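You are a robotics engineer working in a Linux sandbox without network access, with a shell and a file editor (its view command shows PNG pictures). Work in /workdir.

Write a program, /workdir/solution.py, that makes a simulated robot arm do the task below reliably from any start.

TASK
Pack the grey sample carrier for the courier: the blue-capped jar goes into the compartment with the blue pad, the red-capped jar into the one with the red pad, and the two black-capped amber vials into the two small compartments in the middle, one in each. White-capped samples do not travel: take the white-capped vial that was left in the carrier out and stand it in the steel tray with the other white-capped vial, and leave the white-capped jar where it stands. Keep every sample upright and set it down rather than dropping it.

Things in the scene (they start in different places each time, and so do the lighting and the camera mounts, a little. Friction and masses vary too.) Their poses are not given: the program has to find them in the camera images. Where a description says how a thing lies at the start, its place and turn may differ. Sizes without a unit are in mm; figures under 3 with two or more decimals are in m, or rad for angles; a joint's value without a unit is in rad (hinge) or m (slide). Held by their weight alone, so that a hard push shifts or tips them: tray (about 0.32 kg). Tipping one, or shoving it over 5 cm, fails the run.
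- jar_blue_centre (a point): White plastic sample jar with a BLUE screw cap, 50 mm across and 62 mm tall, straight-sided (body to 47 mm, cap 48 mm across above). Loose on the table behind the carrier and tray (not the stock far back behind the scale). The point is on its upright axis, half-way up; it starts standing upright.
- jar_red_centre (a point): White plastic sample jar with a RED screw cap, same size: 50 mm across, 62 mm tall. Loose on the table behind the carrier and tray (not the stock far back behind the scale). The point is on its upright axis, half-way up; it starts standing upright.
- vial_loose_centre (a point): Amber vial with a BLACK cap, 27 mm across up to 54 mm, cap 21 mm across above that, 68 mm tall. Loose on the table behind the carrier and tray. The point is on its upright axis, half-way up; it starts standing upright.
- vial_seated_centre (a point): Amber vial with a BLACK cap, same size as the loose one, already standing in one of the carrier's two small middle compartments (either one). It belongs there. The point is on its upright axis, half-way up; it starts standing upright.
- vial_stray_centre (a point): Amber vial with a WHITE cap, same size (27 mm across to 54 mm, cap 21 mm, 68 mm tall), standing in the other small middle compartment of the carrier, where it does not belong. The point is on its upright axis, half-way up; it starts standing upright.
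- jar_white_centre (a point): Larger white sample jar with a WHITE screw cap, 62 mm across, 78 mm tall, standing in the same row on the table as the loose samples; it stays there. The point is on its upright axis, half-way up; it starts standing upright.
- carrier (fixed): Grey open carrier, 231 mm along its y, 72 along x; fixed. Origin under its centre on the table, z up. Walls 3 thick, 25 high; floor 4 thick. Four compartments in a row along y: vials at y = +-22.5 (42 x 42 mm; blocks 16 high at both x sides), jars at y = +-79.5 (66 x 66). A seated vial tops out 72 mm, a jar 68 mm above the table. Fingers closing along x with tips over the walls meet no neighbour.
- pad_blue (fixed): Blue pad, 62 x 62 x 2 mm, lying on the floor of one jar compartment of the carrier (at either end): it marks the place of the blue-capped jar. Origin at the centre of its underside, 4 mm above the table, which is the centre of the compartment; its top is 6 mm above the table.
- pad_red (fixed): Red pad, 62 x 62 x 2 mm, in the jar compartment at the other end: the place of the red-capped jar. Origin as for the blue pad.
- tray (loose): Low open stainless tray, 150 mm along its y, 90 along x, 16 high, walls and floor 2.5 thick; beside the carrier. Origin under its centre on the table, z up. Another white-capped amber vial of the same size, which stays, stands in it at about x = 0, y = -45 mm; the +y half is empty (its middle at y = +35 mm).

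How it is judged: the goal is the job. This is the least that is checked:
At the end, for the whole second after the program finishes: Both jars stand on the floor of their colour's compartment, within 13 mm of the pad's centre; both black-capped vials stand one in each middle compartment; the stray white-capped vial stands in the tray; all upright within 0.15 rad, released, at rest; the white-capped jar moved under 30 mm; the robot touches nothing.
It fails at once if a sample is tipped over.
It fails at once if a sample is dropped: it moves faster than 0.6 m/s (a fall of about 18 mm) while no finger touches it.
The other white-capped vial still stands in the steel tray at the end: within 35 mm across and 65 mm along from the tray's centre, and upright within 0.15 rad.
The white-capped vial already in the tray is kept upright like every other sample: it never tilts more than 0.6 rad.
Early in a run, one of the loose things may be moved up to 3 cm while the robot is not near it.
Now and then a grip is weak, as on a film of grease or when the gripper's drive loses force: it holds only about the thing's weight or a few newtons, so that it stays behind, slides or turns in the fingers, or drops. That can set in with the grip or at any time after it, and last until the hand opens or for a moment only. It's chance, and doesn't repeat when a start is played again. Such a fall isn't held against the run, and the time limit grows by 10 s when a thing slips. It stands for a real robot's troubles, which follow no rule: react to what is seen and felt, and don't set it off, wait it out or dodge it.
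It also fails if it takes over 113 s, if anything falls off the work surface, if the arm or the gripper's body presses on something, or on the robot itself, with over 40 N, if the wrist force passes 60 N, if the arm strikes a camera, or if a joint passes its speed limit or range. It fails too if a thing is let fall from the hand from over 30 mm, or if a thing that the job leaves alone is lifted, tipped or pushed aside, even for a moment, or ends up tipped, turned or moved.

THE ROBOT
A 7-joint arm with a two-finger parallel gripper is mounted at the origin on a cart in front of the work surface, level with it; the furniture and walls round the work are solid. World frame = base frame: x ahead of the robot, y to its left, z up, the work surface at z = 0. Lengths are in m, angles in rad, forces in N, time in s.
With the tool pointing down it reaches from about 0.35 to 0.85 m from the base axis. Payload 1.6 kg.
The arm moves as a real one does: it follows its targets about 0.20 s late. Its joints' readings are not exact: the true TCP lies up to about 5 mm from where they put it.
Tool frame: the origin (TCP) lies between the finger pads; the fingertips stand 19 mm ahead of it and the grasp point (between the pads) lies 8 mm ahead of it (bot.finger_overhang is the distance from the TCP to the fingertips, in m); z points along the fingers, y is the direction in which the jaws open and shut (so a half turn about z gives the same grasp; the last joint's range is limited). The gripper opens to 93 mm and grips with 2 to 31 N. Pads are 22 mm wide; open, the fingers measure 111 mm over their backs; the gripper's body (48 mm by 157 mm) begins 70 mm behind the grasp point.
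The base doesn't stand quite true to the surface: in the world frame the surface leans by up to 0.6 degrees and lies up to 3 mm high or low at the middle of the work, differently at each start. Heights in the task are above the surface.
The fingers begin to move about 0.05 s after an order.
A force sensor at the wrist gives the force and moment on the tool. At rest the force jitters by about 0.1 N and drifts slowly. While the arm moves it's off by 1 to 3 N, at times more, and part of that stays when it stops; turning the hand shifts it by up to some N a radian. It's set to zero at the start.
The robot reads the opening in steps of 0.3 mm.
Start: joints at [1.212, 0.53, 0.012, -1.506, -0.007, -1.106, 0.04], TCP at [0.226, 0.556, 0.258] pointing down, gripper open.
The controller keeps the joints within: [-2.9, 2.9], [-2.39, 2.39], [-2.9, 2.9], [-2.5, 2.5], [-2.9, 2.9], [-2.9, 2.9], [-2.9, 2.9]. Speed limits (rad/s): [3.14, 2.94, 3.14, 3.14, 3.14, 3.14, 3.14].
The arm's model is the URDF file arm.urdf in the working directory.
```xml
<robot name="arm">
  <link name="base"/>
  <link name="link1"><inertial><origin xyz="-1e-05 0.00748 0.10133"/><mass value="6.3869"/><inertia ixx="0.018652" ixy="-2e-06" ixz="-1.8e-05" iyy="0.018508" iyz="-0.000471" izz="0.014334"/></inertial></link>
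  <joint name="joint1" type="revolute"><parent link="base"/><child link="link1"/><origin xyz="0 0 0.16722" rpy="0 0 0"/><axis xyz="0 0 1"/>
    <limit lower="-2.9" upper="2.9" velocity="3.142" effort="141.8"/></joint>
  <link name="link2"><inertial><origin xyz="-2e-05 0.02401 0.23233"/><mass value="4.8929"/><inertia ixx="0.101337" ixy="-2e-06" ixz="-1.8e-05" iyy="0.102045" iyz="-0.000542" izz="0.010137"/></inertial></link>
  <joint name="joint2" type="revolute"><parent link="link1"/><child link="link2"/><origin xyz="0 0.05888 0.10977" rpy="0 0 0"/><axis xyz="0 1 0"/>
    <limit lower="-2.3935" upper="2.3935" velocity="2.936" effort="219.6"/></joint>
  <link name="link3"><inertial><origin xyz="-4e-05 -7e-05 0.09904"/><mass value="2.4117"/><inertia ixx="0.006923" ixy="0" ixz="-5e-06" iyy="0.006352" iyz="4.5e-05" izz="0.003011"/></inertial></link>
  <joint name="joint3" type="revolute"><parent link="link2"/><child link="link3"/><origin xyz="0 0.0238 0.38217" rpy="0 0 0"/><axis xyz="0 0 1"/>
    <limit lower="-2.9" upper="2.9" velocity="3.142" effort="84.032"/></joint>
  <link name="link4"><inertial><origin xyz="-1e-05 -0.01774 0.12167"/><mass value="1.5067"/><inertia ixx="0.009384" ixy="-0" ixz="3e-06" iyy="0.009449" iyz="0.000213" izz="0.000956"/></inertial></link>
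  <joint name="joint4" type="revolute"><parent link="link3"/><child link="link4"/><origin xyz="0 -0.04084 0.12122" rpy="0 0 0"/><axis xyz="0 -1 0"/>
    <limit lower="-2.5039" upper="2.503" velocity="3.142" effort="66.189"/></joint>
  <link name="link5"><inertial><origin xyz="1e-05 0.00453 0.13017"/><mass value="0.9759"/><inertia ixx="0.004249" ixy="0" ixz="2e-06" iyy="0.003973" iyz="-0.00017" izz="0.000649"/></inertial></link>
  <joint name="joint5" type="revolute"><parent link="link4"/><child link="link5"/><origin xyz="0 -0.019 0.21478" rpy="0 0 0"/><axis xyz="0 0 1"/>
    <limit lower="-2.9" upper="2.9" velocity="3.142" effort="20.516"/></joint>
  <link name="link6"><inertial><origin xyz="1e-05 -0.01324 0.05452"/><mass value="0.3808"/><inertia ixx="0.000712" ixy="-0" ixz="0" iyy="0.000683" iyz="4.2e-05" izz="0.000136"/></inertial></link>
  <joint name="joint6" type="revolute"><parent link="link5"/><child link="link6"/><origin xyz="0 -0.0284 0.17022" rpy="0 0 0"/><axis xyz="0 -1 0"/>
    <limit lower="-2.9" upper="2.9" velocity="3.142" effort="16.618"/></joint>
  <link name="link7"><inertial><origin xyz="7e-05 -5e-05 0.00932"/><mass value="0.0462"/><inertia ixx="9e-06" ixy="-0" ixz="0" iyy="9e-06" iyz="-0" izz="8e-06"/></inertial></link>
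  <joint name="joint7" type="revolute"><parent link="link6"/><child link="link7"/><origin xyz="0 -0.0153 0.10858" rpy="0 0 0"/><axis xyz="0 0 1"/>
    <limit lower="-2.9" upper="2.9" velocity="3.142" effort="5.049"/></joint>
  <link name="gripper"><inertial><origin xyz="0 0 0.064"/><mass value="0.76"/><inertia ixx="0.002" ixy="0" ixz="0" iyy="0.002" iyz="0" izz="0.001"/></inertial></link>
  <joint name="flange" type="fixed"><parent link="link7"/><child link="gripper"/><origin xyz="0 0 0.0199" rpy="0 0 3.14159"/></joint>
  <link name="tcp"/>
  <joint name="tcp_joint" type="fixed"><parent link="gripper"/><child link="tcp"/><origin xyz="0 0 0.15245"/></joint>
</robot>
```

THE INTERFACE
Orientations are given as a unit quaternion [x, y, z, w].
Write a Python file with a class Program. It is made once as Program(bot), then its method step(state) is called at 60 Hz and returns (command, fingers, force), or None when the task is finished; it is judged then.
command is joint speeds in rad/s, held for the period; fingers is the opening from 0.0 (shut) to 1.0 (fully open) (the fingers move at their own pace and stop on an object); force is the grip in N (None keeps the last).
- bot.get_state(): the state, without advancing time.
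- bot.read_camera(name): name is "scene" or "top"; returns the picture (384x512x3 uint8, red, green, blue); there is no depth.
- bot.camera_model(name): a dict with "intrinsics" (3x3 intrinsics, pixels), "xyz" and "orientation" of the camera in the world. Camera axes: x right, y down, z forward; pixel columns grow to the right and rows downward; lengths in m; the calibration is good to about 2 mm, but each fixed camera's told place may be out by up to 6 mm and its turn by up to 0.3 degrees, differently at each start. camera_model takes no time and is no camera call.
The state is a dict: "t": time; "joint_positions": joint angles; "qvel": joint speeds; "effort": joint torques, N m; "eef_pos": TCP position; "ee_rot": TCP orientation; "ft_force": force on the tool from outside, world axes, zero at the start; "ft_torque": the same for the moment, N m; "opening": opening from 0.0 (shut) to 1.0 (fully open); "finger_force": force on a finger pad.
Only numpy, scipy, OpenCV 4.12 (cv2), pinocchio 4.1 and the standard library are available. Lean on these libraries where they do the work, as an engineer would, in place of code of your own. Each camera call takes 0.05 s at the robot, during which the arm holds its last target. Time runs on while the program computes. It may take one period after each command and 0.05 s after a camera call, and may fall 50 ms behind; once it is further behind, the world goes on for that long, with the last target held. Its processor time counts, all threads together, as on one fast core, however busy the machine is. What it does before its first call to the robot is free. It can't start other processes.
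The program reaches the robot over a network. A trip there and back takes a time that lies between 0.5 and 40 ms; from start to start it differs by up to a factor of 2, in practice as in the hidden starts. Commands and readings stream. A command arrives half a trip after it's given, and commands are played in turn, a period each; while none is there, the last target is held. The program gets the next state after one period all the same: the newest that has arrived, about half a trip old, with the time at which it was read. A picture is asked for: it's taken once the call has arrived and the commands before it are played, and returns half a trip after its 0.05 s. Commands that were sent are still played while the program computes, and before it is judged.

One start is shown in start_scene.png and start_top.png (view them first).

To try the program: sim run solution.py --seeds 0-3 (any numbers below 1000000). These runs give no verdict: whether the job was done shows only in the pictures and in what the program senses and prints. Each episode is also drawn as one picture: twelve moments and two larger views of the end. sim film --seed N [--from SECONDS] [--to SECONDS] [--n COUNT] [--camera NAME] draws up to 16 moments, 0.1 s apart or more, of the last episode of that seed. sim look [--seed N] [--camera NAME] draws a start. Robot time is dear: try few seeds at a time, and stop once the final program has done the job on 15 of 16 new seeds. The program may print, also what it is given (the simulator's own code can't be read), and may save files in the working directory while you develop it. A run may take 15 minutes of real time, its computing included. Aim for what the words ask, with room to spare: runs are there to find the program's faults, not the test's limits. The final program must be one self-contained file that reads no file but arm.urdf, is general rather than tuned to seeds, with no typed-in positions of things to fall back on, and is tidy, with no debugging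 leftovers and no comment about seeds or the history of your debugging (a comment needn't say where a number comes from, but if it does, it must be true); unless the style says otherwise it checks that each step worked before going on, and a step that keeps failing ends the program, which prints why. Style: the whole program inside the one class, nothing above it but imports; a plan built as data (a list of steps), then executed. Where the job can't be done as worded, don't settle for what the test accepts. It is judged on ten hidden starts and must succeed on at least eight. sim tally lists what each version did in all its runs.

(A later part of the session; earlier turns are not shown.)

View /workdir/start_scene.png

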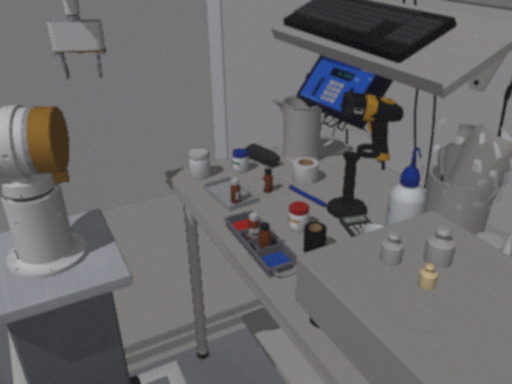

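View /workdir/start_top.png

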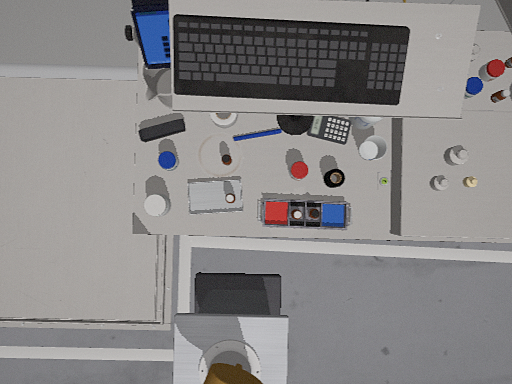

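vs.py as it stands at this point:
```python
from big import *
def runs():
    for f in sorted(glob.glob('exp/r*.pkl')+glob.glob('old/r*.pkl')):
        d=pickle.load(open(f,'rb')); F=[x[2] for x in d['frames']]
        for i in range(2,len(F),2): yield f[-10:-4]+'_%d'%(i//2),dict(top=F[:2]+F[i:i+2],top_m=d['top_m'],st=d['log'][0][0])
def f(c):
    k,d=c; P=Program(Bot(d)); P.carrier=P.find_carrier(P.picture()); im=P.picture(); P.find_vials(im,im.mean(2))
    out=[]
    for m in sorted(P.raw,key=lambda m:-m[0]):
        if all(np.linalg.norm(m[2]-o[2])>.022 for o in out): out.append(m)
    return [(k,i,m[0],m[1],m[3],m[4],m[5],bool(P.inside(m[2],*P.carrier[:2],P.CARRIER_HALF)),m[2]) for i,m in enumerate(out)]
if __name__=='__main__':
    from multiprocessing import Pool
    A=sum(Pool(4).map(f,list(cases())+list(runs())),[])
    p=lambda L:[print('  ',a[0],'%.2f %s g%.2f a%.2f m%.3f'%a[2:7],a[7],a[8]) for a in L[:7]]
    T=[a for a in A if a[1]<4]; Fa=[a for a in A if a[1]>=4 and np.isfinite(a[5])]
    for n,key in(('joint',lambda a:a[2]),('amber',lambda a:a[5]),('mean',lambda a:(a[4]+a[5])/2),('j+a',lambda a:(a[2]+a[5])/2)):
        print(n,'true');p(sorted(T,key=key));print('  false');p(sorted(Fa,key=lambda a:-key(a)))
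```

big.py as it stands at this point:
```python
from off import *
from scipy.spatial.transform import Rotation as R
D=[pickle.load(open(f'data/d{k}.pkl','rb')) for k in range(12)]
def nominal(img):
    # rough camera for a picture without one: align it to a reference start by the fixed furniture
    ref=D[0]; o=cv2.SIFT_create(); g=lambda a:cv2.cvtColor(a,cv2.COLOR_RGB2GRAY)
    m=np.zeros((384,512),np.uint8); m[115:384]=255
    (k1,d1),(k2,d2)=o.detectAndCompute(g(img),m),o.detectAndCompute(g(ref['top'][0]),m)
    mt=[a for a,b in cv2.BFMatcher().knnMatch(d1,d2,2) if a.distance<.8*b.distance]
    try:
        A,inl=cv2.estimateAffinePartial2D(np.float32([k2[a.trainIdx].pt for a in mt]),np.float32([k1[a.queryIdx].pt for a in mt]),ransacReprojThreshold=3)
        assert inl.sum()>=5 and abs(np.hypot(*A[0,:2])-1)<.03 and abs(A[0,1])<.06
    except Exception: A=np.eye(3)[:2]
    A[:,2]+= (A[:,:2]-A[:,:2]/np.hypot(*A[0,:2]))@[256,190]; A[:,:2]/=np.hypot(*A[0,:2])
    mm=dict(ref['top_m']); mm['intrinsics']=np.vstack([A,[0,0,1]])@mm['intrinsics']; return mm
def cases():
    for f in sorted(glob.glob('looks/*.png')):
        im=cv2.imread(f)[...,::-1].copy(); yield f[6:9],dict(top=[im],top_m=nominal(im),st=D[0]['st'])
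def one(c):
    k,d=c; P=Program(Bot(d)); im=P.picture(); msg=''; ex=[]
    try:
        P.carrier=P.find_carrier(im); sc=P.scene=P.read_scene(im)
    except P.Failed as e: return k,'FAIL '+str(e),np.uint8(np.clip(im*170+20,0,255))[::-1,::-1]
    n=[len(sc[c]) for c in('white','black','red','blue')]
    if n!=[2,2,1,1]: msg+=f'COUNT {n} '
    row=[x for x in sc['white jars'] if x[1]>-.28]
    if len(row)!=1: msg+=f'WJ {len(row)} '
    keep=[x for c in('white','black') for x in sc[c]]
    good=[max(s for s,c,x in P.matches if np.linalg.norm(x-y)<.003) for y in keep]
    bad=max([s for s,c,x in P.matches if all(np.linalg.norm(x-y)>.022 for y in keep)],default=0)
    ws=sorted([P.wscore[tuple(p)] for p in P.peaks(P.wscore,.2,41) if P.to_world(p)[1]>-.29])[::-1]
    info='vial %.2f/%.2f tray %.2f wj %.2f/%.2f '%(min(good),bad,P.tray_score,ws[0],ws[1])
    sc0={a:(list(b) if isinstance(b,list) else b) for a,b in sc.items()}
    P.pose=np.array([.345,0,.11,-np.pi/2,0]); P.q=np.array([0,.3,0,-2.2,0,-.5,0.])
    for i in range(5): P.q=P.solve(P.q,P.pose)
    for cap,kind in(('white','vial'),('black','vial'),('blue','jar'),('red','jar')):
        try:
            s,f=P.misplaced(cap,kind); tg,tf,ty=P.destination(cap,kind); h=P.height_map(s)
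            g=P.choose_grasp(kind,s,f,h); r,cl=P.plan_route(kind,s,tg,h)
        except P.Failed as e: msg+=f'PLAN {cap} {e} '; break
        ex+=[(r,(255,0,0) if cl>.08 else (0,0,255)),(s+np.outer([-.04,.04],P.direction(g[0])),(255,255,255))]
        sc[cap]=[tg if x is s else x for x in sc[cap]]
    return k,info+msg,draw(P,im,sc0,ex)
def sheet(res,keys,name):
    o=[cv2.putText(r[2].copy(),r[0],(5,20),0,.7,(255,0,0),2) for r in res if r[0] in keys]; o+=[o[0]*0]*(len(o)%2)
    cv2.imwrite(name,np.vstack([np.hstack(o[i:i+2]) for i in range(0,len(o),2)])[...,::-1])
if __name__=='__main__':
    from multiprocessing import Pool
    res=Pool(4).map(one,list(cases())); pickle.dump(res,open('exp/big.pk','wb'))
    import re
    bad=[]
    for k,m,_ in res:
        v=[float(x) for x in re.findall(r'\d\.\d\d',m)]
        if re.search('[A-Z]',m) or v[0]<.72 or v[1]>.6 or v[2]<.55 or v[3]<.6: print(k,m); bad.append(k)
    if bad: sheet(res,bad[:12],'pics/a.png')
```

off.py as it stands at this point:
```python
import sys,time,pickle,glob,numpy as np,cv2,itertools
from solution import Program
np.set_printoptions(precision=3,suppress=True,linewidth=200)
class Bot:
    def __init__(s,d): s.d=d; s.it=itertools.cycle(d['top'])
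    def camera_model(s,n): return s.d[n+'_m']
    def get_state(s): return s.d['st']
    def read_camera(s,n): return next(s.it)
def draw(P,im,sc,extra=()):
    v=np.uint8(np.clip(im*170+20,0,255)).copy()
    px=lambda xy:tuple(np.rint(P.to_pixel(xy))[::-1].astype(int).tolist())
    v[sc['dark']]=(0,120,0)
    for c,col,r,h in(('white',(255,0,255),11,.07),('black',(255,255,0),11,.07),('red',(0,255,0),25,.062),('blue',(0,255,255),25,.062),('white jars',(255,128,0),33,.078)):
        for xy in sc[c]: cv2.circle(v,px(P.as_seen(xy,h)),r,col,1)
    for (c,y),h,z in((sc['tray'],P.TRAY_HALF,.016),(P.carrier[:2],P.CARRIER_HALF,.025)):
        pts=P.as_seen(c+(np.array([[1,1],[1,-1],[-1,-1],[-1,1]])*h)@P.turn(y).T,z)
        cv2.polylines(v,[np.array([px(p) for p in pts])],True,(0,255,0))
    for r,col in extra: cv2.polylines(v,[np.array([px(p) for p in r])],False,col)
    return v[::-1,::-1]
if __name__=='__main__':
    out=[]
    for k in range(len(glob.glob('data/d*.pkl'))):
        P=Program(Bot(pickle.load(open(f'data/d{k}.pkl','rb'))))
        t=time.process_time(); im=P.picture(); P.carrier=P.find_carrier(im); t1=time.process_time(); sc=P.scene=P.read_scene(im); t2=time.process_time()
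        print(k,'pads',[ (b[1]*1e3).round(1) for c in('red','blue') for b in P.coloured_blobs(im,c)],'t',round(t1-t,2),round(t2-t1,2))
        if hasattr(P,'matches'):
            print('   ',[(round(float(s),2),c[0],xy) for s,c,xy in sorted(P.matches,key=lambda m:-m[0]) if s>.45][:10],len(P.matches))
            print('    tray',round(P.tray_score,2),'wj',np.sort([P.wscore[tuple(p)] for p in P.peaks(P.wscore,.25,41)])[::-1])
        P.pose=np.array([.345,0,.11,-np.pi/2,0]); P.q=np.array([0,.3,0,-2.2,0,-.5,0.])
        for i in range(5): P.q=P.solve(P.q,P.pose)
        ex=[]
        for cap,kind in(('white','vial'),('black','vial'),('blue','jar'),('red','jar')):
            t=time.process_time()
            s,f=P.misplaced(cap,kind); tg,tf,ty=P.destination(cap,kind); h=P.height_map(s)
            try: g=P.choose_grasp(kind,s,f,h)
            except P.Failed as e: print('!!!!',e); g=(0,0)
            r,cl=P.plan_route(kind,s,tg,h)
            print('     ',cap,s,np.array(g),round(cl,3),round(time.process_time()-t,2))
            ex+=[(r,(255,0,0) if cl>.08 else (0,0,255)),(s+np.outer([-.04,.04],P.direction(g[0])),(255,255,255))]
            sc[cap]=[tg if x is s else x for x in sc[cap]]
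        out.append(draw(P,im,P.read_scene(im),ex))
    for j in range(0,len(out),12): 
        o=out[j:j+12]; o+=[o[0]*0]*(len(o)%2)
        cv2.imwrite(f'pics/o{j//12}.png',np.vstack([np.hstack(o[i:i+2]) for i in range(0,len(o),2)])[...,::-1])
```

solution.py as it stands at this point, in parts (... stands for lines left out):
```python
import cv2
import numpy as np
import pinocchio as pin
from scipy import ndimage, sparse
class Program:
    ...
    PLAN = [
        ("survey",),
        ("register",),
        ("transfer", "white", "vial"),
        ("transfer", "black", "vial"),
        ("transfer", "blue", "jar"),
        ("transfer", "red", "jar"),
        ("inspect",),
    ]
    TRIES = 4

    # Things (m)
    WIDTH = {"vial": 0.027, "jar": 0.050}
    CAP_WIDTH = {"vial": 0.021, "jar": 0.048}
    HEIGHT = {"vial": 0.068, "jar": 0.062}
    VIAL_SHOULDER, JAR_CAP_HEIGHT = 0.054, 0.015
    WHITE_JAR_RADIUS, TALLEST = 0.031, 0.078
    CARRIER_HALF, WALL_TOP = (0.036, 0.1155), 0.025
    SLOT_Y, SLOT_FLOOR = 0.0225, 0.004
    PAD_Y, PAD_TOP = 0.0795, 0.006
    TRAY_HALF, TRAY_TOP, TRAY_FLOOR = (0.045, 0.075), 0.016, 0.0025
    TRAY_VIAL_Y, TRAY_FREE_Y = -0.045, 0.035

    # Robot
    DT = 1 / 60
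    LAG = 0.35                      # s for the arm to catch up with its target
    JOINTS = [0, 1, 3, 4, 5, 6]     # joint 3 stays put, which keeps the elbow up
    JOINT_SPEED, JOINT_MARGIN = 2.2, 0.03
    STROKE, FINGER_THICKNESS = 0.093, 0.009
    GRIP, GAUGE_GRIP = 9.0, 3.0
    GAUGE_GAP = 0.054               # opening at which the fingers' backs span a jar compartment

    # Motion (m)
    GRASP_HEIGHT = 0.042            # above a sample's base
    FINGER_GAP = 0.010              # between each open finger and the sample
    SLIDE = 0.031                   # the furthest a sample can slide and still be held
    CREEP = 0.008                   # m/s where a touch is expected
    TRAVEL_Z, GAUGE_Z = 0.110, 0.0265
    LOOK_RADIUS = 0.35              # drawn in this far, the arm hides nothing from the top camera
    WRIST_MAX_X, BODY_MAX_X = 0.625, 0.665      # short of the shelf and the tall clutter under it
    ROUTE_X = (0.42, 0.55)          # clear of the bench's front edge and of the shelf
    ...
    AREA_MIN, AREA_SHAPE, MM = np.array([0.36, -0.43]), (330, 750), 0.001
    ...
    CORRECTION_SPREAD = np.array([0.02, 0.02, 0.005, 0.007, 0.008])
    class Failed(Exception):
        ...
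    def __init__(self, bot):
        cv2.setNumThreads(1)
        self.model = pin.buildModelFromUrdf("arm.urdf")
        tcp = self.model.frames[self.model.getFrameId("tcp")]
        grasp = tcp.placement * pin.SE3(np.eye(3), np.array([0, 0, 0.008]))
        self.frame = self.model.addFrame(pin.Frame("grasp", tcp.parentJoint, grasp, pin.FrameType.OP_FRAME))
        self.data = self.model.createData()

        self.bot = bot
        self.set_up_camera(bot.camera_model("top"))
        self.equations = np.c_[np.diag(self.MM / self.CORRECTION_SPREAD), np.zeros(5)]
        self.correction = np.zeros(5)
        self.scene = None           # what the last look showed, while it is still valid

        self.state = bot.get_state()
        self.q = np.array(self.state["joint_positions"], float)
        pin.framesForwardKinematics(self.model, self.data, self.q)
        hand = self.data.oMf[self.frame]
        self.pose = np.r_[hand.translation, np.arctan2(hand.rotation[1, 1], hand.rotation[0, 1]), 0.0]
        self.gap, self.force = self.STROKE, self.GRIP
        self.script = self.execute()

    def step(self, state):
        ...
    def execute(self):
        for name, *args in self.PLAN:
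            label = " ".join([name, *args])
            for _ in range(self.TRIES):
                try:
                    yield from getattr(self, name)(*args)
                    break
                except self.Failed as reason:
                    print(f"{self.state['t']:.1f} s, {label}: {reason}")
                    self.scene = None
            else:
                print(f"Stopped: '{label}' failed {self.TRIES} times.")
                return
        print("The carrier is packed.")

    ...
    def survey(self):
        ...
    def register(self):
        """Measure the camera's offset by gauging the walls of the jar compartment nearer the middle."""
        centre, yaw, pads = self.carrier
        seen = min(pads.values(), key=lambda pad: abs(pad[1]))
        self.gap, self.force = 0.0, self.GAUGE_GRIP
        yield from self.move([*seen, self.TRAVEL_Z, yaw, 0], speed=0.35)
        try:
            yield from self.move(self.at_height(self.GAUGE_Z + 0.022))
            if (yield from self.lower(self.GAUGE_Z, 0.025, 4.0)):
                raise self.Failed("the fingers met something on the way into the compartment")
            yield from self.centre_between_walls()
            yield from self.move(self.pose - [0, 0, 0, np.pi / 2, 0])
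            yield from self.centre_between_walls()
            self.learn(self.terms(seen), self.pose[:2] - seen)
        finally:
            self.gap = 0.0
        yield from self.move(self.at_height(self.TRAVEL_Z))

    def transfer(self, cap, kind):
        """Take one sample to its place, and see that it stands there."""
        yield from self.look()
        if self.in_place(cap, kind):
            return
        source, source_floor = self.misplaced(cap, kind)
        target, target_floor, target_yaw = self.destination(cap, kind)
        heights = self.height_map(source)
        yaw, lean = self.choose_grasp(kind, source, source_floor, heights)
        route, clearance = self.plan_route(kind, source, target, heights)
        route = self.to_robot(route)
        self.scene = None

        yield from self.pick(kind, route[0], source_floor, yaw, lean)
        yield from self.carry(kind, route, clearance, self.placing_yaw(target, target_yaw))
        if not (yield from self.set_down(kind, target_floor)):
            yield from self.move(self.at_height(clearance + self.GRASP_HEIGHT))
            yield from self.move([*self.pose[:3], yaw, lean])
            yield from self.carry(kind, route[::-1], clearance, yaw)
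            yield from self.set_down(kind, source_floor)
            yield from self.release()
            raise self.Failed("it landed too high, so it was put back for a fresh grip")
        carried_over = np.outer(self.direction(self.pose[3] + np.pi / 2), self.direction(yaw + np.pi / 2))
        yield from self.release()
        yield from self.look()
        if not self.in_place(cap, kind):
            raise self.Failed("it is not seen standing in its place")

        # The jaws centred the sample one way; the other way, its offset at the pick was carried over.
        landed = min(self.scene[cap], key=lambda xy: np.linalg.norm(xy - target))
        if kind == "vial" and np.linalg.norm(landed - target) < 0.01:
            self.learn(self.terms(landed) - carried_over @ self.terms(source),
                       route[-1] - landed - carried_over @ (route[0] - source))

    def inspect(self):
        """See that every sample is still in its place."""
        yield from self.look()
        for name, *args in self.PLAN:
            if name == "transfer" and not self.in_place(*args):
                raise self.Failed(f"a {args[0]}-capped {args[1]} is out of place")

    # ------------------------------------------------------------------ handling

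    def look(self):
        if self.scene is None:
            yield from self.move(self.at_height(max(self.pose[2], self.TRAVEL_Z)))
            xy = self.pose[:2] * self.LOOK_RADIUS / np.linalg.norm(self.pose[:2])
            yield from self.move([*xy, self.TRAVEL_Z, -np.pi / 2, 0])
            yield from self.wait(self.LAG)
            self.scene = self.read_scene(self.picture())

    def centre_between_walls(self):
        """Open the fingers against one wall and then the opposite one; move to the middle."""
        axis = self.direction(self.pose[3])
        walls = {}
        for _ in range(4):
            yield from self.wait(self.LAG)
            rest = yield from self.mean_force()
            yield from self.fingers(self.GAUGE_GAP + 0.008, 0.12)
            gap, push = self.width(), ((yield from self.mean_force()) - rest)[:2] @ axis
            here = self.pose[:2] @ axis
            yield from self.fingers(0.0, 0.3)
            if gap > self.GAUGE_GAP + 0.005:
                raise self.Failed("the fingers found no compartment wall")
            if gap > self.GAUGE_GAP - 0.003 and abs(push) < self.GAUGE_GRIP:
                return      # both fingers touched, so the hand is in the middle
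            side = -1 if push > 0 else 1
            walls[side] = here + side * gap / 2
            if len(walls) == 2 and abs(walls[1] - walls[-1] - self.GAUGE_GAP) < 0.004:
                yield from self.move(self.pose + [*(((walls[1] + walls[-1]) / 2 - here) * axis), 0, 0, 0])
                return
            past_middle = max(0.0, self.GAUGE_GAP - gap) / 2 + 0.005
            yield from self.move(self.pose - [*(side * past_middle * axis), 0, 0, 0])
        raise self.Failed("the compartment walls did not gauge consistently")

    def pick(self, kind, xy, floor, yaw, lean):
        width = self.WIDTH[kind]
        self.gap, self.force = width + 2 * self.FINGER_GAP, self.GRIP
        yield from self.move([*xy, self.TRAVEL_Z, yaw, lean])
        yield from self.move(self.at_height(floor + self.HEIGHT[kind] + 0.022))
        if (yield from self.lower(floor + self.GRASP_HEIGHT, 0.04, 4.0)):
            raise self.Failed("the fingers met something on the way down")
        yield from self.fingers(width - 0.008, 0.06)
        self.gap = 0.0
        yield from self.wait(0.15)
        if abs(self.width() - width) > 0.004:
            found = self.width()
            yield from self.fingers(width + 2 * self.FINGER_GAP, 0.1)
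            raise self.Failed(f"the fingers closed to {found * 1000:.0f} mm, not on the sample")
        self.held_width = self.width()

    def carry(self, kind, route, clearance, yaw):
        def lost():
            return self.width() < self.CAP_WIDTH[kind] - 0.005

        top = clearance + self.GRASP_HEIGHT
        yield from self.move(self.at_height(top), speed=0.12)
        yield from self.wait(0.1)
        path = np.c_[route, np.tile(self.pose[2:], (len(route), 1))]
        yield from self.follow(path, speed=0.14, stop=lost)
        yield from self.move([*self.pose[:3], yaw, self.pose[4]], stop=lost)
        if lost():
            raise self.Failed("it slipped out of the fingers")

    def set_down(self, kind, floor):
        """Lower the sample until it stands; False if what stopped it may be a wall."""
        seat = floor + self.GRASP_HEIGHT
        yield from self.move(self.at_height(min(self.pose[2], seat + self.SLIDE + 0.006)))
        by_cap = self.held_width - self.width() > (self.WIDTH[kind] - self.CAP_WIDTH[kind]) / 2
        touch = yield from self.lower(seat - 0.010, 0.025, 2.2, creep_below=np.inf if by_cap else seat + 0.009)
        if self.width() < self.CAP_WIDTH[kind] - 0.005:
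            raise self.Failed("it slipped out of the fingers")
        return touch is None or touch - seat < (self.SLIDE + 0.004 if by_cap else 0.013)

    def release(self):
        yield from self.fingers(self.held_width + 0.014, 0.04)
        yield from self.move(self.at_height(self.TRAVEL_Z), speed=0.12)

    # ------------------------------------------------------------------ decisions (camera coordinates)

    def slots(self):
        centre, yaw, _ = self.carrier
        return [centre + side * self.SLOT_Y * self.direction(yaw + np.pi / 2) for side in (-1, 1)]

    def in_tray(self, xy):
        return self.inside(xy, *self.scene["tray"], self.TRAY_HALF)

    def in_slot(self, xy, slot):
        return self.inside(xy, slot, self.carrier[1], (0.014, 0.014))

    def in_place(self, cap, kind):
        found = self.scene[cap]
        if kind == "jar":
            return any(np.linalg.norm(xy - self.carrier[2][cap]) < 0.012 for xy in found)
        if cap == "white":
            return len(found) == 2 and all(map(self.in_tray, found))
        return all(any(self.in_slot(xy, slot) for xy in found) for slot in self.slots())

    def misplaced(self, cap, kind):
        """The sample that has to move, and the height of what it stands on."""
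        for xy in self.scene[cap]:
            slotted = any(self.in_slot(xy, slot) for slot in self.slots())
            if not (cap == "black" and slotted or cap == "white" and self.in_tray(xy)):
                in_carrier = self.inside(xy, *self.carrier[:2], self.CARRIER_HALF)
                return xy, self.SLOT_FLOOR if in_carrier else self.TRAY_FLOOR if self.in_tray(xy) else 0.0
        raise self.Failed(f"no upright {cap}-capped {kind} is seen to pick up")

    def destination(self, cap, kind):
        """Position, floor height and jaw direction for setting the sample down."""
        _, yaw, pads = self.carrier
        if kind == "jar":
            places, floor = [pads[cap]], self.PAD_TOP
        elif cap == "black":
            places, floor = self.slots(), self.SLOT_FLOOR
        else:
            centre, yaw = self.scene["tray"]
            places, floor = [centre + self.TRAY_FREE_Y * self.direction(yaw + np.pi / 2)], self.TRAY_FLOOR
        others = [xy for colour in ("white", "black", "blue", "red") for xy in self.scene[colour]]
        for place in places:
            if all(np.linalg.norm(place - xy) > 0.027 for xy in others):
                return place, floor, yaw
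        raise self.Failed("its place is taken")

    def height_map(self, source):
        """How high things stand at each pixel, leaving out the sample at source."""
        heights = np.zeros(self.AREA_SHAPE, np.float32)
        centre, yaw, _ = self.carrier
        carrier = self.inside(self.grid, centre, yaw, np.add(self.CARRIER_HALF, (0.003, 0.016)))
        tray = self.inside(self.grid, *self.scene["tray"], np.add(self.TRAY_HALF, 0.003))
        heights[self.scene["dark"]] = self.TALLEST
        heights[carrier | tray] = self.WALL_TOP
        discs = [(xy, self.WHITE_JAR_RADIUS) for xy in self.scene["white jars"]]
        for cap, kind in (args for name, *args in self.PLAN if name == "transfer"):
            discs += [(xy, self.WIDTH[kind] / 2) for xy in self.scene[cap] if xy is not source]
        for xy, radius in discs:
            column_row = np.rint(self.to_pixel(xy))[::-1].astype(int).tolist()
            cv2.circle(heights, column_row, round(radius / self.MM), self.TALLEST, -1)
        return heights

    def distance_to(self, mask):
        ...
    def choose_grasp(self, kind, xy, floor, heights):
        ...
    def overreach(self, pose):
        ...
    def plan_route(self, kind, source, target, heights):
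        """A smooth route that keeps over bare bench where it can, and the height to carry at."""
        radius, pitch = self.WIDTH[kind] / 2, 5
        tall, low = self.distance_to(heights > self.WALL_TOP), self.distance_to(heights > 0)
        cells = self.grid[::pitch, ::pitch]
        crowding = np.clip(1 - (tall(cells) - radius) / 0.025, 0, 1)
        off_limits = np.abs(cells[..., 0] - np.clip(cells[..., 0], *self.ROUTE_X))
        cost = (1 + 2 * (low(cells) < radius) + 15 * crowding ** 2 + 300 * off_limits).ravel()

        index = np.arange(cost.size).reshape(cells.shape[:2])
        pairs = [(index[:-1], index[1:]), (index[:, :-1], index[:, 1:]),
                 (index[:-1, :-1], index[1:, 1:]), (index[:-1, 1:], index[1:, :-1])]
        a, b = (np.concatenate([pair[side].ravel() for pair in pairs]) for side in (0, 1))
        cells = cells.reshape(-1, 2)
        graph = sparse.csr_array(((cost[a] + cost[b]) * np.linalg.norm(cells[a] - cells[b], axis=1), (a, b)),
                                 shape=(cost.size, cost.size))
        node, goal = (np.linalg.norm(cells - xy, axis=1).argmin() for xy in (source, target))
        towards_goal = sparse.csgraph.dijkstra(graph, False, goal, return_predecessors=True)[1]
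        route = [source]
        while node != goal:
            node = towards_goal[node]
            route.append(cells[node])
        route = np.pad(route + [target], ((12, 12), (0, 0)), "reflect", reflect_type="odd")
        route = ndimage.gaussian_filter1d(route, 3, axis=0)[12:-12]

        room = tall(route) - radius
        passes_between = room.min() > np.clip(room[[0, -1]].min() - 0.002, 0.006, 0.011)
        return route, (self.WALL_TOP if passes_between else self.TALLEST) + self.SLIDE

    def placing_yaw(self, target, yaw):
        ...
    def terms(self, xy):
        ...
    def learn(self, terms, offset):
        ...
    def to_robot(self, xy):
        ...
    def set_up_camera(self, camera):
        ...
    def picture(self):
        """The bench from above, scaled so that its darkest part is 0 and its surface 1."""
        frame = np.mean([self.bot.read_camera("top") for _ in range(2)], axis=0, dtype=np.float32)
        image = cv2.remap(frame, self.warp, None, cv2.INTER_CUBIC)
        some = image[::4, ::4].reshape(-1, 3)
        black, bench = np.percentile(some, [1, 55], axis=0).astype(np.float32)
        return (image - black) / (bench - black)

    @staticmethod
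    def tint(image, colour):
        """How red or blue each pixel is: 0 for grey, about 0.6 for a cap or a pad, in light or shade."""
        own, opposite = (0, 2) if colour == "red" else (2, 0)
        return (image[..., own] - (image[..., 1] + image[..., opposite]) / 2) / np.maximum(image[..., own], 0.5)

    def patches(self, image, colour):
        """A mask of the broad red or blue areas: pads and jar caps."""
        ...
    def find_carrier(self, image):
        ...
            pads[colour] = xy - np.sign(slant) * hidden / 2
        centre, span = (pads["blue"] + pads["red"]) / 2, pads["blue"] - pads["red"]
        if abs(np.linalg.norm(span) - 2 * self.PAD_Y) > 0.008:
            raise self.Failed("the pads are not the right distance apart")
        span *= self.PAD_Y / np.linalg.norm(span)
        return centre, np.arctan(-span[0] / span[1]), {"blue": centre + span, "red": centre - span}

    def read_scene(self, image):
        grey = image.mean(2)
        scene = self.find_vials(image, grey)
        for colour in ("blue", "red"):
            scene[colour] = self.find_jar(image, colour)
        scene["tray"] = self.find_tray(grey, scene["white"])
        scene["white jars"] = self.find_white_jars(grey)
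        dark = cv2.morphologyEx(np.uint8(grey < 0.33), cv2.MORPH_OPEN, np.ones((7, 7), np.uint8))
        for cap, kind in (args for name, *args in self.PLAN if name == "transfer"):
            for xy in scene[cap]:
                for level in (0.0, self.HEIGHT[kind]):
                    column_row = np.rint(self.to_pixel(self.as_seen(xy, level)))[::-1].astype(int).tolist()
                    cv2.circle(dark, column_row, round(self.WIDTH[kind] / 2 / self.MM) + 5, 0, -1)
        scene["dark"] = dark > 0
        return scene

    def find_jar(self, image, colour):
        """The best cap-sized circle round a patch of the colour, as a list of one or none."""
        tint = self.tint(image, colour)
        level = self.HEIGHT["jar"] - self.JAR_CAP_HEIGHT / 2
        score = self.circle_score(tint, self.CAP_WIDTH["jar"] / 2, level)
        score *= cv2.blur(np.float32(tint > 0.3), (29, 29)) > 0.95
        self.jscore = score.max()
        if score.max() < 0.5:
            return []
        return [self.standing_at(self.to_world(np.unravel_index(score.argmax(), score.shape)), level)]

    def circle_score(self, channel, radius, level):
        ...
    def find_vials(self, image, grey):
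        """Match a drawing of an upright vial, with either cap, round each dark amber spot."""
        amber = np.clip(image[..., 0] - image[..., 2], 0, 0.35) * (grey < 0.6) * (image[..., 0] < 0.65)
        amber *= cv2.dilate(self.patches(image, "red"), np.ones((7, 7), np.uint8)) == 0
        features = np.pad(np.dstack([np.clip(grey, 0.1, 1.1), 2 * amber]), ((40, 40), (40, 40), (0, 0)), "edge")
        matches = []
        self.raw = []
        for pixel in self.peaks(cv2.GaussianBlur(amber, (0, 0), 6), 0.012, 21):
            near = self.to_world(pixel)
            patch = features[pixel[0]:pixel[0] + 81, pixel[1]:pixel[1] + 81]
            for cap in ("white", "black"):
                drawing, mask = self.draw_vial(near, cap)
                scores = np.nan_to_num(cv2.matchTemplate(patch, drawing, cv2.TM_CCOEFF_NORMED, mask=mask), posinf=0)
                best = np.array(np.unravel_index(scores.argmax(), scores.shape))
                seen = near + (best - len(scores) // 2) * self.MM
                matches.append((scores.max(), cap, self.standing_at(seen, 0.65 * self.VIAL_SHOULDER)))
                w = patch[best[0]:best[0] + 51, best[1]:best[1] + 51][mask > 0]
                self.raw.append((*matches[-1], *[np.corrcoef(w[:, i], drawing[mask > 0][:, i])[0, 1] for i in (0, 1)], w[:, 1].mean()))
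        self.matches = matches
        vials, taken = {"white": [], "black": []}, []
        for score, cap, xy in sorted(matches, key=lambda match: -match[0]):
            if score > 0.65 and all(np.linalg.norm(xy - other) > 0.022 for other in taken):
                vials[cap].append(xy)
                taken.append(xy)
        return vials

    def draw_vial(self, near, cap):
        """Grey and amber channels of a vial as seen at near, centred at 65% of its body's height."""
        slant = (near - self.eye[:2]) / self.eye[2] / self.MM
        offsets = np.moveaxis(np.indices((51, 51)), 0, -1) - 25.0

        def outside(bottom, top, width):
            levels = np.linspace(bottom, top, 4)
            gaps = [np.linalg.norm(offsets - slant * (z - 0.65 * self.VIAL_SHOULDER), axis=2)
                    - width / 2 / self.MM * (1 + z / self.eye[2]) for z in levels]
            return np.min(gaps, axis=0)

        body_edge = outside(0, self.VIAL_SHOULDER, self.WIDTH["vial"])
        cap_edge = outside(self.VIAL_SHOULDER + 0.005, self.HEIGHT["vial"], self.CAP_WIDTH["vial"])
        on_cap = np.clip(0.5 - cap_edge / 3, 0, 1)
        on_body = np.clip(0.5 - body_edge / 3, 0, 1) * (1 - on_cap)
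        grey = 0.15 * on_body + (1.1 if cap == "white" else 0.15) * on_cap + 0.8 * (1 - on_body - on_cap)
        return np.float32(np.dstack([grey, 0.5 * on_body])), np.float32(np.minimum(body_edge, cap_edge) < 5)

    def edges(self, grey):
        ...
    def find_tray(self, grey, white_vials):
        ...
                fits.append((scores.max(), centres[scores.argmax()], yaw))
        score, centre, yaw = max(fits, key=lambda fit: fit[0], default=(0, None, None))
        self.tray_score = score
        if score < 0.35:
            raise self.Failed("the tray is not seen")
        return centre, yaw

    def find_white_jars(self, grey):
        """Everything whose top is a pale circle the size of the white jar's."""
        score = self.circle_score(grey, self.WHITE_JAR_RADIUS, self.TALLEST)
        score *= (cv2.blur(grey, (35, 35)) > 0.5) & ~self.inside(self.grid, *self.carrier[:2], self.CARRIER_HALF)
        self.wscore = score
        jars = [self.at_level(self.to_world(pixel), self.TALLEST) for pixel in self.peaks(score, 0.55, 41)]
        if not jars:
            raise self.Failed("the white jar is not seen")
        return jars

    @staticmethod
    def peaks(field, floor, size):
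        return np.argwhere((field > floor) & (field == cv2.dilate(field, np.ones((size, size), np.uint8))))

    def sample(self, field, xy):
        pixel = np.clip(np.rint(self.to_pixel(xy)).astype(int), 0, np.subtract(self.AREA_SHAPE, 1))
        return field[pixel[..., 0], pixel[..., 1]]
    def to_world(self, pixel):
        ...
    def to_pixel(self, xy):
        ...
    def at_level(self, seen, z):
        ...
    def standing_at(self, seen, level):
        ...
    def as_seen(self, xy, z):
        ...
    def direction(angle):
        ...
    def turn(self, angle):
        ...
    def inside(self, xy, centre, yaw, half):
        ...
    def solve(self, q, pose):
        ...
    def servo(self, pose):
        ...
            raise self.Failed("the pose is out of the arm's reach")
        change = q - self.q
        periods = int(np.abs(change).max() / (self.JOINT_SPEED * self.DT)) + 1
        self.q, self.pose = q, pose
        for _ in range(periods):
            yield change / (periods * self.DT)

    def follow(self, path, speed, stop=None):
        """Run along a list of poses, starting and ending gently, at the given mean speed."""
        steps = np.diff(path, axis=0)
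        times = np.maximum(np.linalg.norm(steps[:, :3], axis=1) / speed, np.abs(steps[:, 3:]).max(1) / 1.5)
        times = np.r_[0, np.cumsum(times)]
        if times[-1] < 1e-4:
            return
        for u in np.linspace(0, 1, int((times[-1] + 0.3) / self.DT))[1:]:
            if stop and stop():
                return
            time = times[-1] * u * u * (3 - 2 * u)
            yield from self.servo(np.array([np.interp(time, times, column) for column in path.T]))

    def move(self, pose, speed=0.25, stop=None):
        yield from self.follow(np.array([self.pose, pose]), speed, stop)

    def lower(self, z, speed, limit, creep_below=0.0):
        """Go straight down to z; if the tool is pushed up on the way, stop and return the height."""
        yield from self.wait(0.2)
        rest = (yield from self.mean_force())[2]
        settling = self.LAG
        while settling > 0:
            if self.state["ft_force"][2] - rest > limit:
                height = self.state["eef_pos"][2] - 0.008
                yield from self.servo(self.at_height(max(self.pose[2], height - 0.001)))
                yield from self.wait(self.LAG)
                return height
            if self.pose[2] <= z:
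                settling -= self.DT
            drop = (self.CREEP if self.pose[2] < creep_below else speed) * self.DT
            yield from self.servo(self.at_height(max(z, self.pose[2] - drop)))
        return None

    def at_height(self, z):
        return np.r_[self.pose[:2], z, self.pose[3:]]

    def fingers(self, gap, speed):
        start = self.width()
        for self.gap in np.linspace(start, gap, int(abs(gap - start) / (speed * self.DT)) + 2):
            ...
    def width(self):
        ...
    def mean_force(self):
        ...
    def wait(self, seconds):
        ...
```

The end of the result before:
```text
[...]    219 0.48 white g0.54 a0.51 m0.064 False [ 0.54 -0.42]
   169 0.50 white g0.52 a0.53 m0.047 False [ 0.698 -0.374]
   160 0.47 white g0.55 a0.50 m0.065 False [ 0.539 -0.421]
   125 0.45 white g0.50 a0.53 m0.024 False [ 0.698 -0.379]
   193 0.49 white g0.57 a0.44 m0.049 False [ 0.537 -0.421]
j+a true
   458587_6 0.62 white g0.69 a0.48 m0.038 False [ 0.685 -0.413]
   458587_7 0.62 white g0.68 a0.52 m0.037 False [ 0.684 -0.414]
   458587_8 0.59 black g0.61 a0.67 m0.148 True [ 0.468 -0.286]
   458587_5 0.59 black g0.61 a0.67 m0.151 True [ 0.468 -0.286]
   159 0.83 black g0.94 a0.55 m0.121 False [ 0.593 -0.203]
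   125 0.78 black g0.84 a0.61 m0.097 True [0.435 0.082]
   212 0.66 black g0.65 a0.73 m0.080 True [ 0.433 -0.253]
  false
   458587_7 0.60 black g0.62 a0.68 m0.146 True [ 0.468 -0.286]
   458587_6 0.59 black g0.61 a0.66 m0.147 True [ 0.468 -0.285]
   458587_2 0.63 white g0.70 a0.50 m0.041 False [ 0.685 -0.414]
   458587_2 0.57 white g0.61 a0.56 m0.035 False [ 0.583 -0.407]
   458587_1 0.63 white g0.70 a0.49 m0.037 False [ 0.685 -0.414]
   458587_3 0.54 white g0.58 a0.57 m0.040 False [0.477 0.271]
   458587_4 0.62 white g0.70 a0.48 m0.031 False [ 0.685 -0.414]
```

```bash
cd /workdir; python3 - <<'E'
exec(open('ed.py').read())
between("        features = np.pad(np.dstack","    def draw_vial",'''        channels = [np.pad(channel, 40, "edge") for channel in (np.clip(grey, 0.1, 1.1), amber)]
        matches = []
        for row, column in self.peaks(cv2.GaussianBlur(amber, (0, 0), 6), 0.022, 21):
            near = self.to_world((row, column))
            for cap in ("white", "black"):
                *drawings, mask = self.draw_vial(near, cap)
                scores = np.mean([cv2.matchTemplate(channel[row:row + 81, column:column + 81], drawing,
                                                    cv2.TM_CCOEFF_NORMED, mask=mask)
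                                  for channel, drawing in zip(channels, drawings)], axis=0)
                scores[~(np.abs(scores) <= 1)] = 0      # a flat patch has no correlation
                seen = near + (np.array(np.unravel_index(scores.argmax(), scores.shape)) - len(scores) // 2) * self.MM
                matches.append((scores.max(), cap, self.standing_at(seen, self.VIAL_MIDDLE)))
        self.matches = matches
        vials = {"white": [], "black": []}
        for score, cap, xy in sorted(matches, key=lambda match: -match[0]):
            apart = all(np.linalg.norm(xy - other) > 0.022 for other in vials["white"] + vials["black"])
            if score > 0.58 and apart and len(vials[cap]) < 2:
                vials[cap].append(xy)
        return vials

''')
rep('''"""Grey and amber channels of a vial as seen at near, centred at 65% of its body's height."""''','"""Grey, amber and mask images of a vial whose middle is seen at near."""')
rep("(z - 0.65 * self.VIAL_SHOULDER)","(z - self.VIAL_MIDDLE)")
rep("VIAL_SHOULDER, JAR_CAP_HEIGHT = 0.054, 0.015","VIAL_MIDDLE, VIAL_SHOULDER, JAR_CAP_HEIGHT = 0.034, 0.054, 0.015")
rep("return np.float32(np.dstack([grey, 0.5 * on_body])), np.float32(np.minimum(body_edge, cap_edge) < 5)","return np.float32([grey, on_body, np.minimum(body_edge, cap_edge) < 5])")
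between("    def read_scene","    def find_jar",'''    def read_scene(self, image):
        """Upright samples by cap colour, the tray, and the obstacles: round pale things and dark ones."""
        grey = image.mean(2)
        scene = self.find_vials(image, grey)
        for colour in ("blue", "red"):
            scene[colour] = self.find_jar(image, colour)
        scene["tray"] = self.find_tray(grey, scene["white"])
        samples = [(xy, kind) for cap, kind in self.samples() for xy in scene[cap]]
        scene["pale"] = [spot for spot in self.find_pale_things(grey)
                         if all(np.linalg.norm(spot - xy) > 0.03 for xy, _ in samples)]
        dark = cv2.morphologyEx(np.uint8(grey < 0.3), cv2.MORPH_OPEN, np.ones((7, 7), np.uint8))
        for xy, kind in samples:
            for level in (0.0, self.HEIGHT[kind]):
                self.paint_disc(dark, self.as_seen(xy, level), self.WIDTH[kind] / 2 + 0.005, 0)
        scene["dark"] = dark > 0
        return scene

''')
between("    def find_white_jars","    @staticmethod\n    def peaks",'''    def find_pale_things(self, grey):
        """Everything whose top is a pale circle about the size of the white jar's."""
        score = self.circle_score(grey, self.WHITE_JAR_RADIUS, self.TALLEST)
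        score *= (cv2.blur(grey, (35, 35)) > 0.4) & ~self.inside(self.grid, *self.carrier[:2], self.CARRIER_HALF)
        self.wscore = score
        return [self.at_level(self.to_world(pixel), self.TALLEST) for pixel in self.peaks(score, 0.55, 41)]

    def paint_disc(self, field, xy, radius, value):
        cv2.circle(field, np.rint(self.to_pixel(xy))[::-1].astype(int).tolist(), round(radius / self.MM), value, -1)

''')
between("        discs = [(xy","        return heights",'''        for xy in self.scene["pale"]:
            self.paint_disc(heights, xy, self.WHITE_JAR_RADIUS, self.TALLEST)
        for cap, kind in self.samples():
            for xy in self.scene[cap]:
                if xy is not source:
                    self.paint_disc(heights, xy, self.WIDTH[kind] / 2, self.TALLEST)
''')
rep("    def slots(self):",'''    def samples(self):
        return [args for name, *args in self.PLAN if name == "transfer"]

    def slots(self):''')
rep('for colour in ("white", "black", "blue", "red") for xy in self.scene[colour]]','for colour, _ in self.samples() for xy in self.scene[colour]]')
rep("(self.WALL_TOP if passes_between else self.TALLEST) + self.SLIDE","(self.WALL_TOP if passes_between else self.TALLEST) + self.SLIDE + 0.004")

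rep('''                    self.scene = None
            else:''','''                    self.scene = None
                    if self.held:
                        print("Stopped with the sample still in the hand.")
                        return
            else:''')
rep("        self.gap, self.force = self.STROKE, self.GRIP\n","        self.gap, self.force = self.STROKE, self.GRIP\n        self.held, self.held_width = None, 0.0      # the kind of sample in the hand, and the opening it gave\n")
between("        centre, yaw, pads = self.carrier\n        seen","    def transfer",'''        _, yaw, pads = self.carrier
        seen = min(pads.values(), key=lambda pad: abs(pad[1]))
        self.gap, self.force = 0.0, self.GAUGE_GRIP
        yield from self.rise()
        yield from self.move([*seen, self.TRAVEL_Z, yaw, 0], speed=0.35)
        yield from self.move(self.at_height(self.GAUGE_Z + 0.025))
        if (yield from self.lower(self.GAUGE_Z, lambda: 0.025, 4.0)):
            raise self.Failed("the fingers met something on the way into the compartment")
        yield from self.centre_between_walls()
        yield from self.move(self.pose - [0, 0, 0, np.pi / 2, 0])
        yield from self.centre_between_walls()
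        self.learn(self.terms(seen), self.pose[:2] - seen)

''')
between("        yield from self.pick(kind, route[0]","        carried_over =",'''        yield from self.pick(kind, route[0], source_floor, yaw, lean)
        yield from self.lift(clearance)
        if self.held_by_cap():
            yield from self.put_back(source_floor, "it slid down to its cap")
        yield from self.carry(route)
        yield from self.turn_hand(self.placing_yaw(target, target_yaw))
        if not (yield from self.set_down(target_floor)):
            yield from self.lift(clearance)
            yield from self.turn_hand(yaw)
            yield from self.carry(route[::-1])
            yield from self.put_back(source_floor, "it landed too high, perhaps on a wall")
''')
between('        """See that every sample is still','    # ------------------------------------------------------------------ handling','''        """See that every sample is still in its place, and put right any that is not."""
        for cap, kind in self.samples():
            yield from self.transfer(cap, kind)

''')
between("    def look(self):","    def centre_between",'''    def look(self):
        """Draw the arm in and read the scene; a second try in a row moves the arm's shadow first."""
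        if self.scene is not None:
            return
        yield from self.rise()
        bearing = np.arctan2(self.pose[1], self.pose[0])
        if np.linalg.norm(self.pose[:2]) > self.LOOK_RADIUS + self.MM:
            bearings = [bearing]
        else:
            bearings = np.linspace(bearing, 0.75 if bearing < 0.4 else 0.0, 12)
        parked = [[*self.LOOK_RADIUS * self.direction(angle), self.TRAVEL_Z, -np.pi / 2, 0] for angle in bearings]
        yield from self.follow(np.array([self.pose, *parked]), speed=0.25)
        yield from self.wait(self.LAG)
        self.scene = self.read_scene(self.picture())

''')
between("    def pick(self","    # ------------------------------------------------------------------ decisions",'''    def pick(self, kind, xy, floor, yaw, lean):
        width = self.WIDTH[kind]
        self.gap, self.force = width + 2 * self.FINGER_GAP, self.GRIP
        yield from self.move([*xy, self.TRAVEL_Z, yaw, lean])
        yield from self.move(self.at_height(floor + self.HEIGHT[kind] + 0.022))
        if (yield from self.lower(floor + self.GRASP_HEIGHT, lambda: 0.04, 4.0)):
            raise self.Failed("the fingers met something on the way down")
        for _ in range(2):
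            # Aiming only just inside the cap keeps the fingers from flicking a sample that slides out.
            yield from self.fingers(self.CAP_WIDTH[kind] - 0.006, 0.06)
            gap, force = self.width(), self.state["finger_force"]
            if abs(gap - width) < 0.004 and force > 0.7 * self.GRIP:
                self.held, self.held_width = kind, gap
                return
            print(f"{self.state['t']:.1f} s: poor grip ({gap * 1000:.0f} mm, {force:.1f} N), letting go")
            yield from self.fingers(width + 2 * self.FINGER_GAP, 0.1)
        raise self.Failed("the fingers got no firm grip")

    def lost(self):
        return self.width() < self.CAP_WIDTH[self.held] - 0.0035

    def held_by_cap(self):
        return self.held_width - self.width() > 0.6 * (self.WIDTH[self.held] - self.CAP_WIDTH[self.held])

    def check_held(self):
        if self.lost():
            self.held = None
            raise self.Failed("it slipped out of the fingers")

    def lift(self, clearance):
        yield from self.move(self.at_height(clearance + self.GRASP_HEIGHT), speed=0.12)
        yield from self.wait(0.2)
        self.check_held()

    def carry(self, route):
        yield from self.follow(np.c_[route, np.tile(self.pose[2:], (len(route), 1))], speed=0.14, stop=self.lost)
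        self.check_held()

    def turn_hand(self, yaw):
        yield from self.move([*self.pose[:3], yaw, self.pose[4]], stop=self.lost)
        self.check_held()

    def set_down(self, floor):
        """Lower the sample until it stands; False if what stopped it may be a wall."""
        seat = floor + self.GRASP_HEIGHT

        def speed():
            return self.CREEP if self.held_by_cap() or self.pose[2] < seat + 0.009 else 0.022

        yield from self.move(self.at_height(min(self.pose[2], seat + self.SLIDE + 0.008)), speed=0.12)
        by_cap = self.held_by_cap()
        touch = yield from self.lower(seat - 0.010, speed, 2.2, stop=self.lost)
        self.check_held()
        return touch is None or touch - seat < (self.SLIDE + 0.004 if by_cap or self.held_by_cap() else 0.013)

    def put_back(self, floor, why):
        yield from self.set_down(floor)
        yield from self.release()
        raise self.Failed(f"{why}, so it was put back for a fresh grip")

    def release(self):
        yield from self.fingers(self.held_width + 0.014, 0.04)
        self.held = None

    def rise(self):
        yield from self.move(self.at_height(max(self.pose[2], self.TRAVEL_Z)), speed=0.14)

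''')
between("    def lower(self","    def at_height",'''    def lower(self, z, speed, limit, stop=lambda: False):
        """Go straight down to z at speed(); if the tool is pushed up on the way, halt and return the height."""
        yield from self.wait(0.2)
        rest = (yield from self.mean_force())[2]
        settling = self.LAG
        while settling > 0 and not stop():
            if self.state["ft_force"][2] - rest > limit:
                height = self.state["eef_pos"][2] - self.GRASP_AHEAD
                yield from self.servo(self.at_height(max(self.pose[2], height - self.MM)))
                yield from self.wait(self.LAG)
                return height
            if self.pose[2] <= z:
                settling -= self.DT
            yield from self.servo(self.at_height(max(z, self.pose[2] - speed() * self.DT)))
        return None

''')
rep("np.array([0, 0, 0.008])","np.array([0, 0, self.GRASP_AHEAD])")
rep("STROKE, FINGER_THICKNESS = 0.093, 0.009","STROKE, FINGER_THICKNESS, GRASP_AHEAD = 0.093, 0.009, 0.008")
rep("def follow(self, path, speed, stop=None)","def follow(self, path, speed, stop=lambda: False)")
rep("if stop and stop():","if stop():")
rep("speed=0.25, stop=None)","speed=0.25, stop=lambda: False)")
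rep("        by_cap = self.held_by_cap()\n","")
rep("if by_cap or self.held_by_cap() else","if self.held_by_cap() else")
d=open('dbg.txt').read().replace("def set_down(s,kind,floor)","def set_down(s,floor)").replace("super().set_down(kind,floor)","super().set_down(floor)")
open('dbg.txt','w').write(d)
save()
E
sed -i "s/'white jars'/'pale'/g" off.py big.py
python3 - <<'E'
s=open('/workdir/big.py').read()
s=s.replace("        ex+=[(r,","""        ov=[]
        for p in r[::4]: ov.append(P.overreach(np.array([*p,cl+.042,*g])))
        if max(ov)>.003: msg+=f'OVER {cap} {max(ov)*1e3:.0f} '
        ex+=[(r,""").replace("v[0]<.72 or v[1]>.6","v[0]<.7 or v[1]>.54")
open('/workdir/big.py','w').write(s)
E
cat > vs2.py <<'E'
from vs import *
def g(c):
    k,d=c; P=Program(Bot(d)); P.carrier=P.find_carrier(P.picture()); sc=P.read_scene(P.picture()); keep=sc['white']+sc['black']
    return k,[len(sc[c]) for c in('white','black','red','blue')],min(max(s for s,c,x in P.matches if x is y) for y in keep),max([s for s,c,x in P.matches if all(np.linalg.norm(x-y)>.022 for y in keep)],default=0),P.tray_score
if __name__=='__main__':
    from multiprocessing import Pool
    A=Pool(4).map(g,list(runs())); print(len(A),[a for a in A if a[1]!=[2,2,1,1]],sorted(a[2] for a in A)[:5],sorted(a[3] for a in A)[-5:],min(a[4] for a in A))
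E
python3 big.py; python3 vs2.py
```

View /workdir/pics/a.png

```text
127 vial 0.83/0.43 tray 0.78 wj 0.86/0.74 WJ 2 
144 vial 0.81/0.55 tray 0.80 wj 0.69/0.60 
163 vial 0.83/0.46 tray 0.77 wj 0.77/0.59 WJ 2 
165 vial 0.79/0.55 tray 0.60 wj 0.82/0.65 
172 vial 0.80/0.43 tray 0.81 wj 0.87/0.87 WJ 2 
184 vial 0.84/0.43 tray 0.80 wj 0.83/0.60 WJ 2 
217 vial 0.84/0.43 tray 0.75 wj 0.82/0.66 WJ 2 
67 [] [np.float32(0.6395385), np.float32(0.6417978), np.float32(0.64236414), np.float32(0.6495712), np.float32(0.72459257)] [np.float32(0.5879104), np.float32(0.59110326), np.float32(0.60251045), np.float32(0.60397285), np.float32(0.60991764)] 0.569251596529393
```

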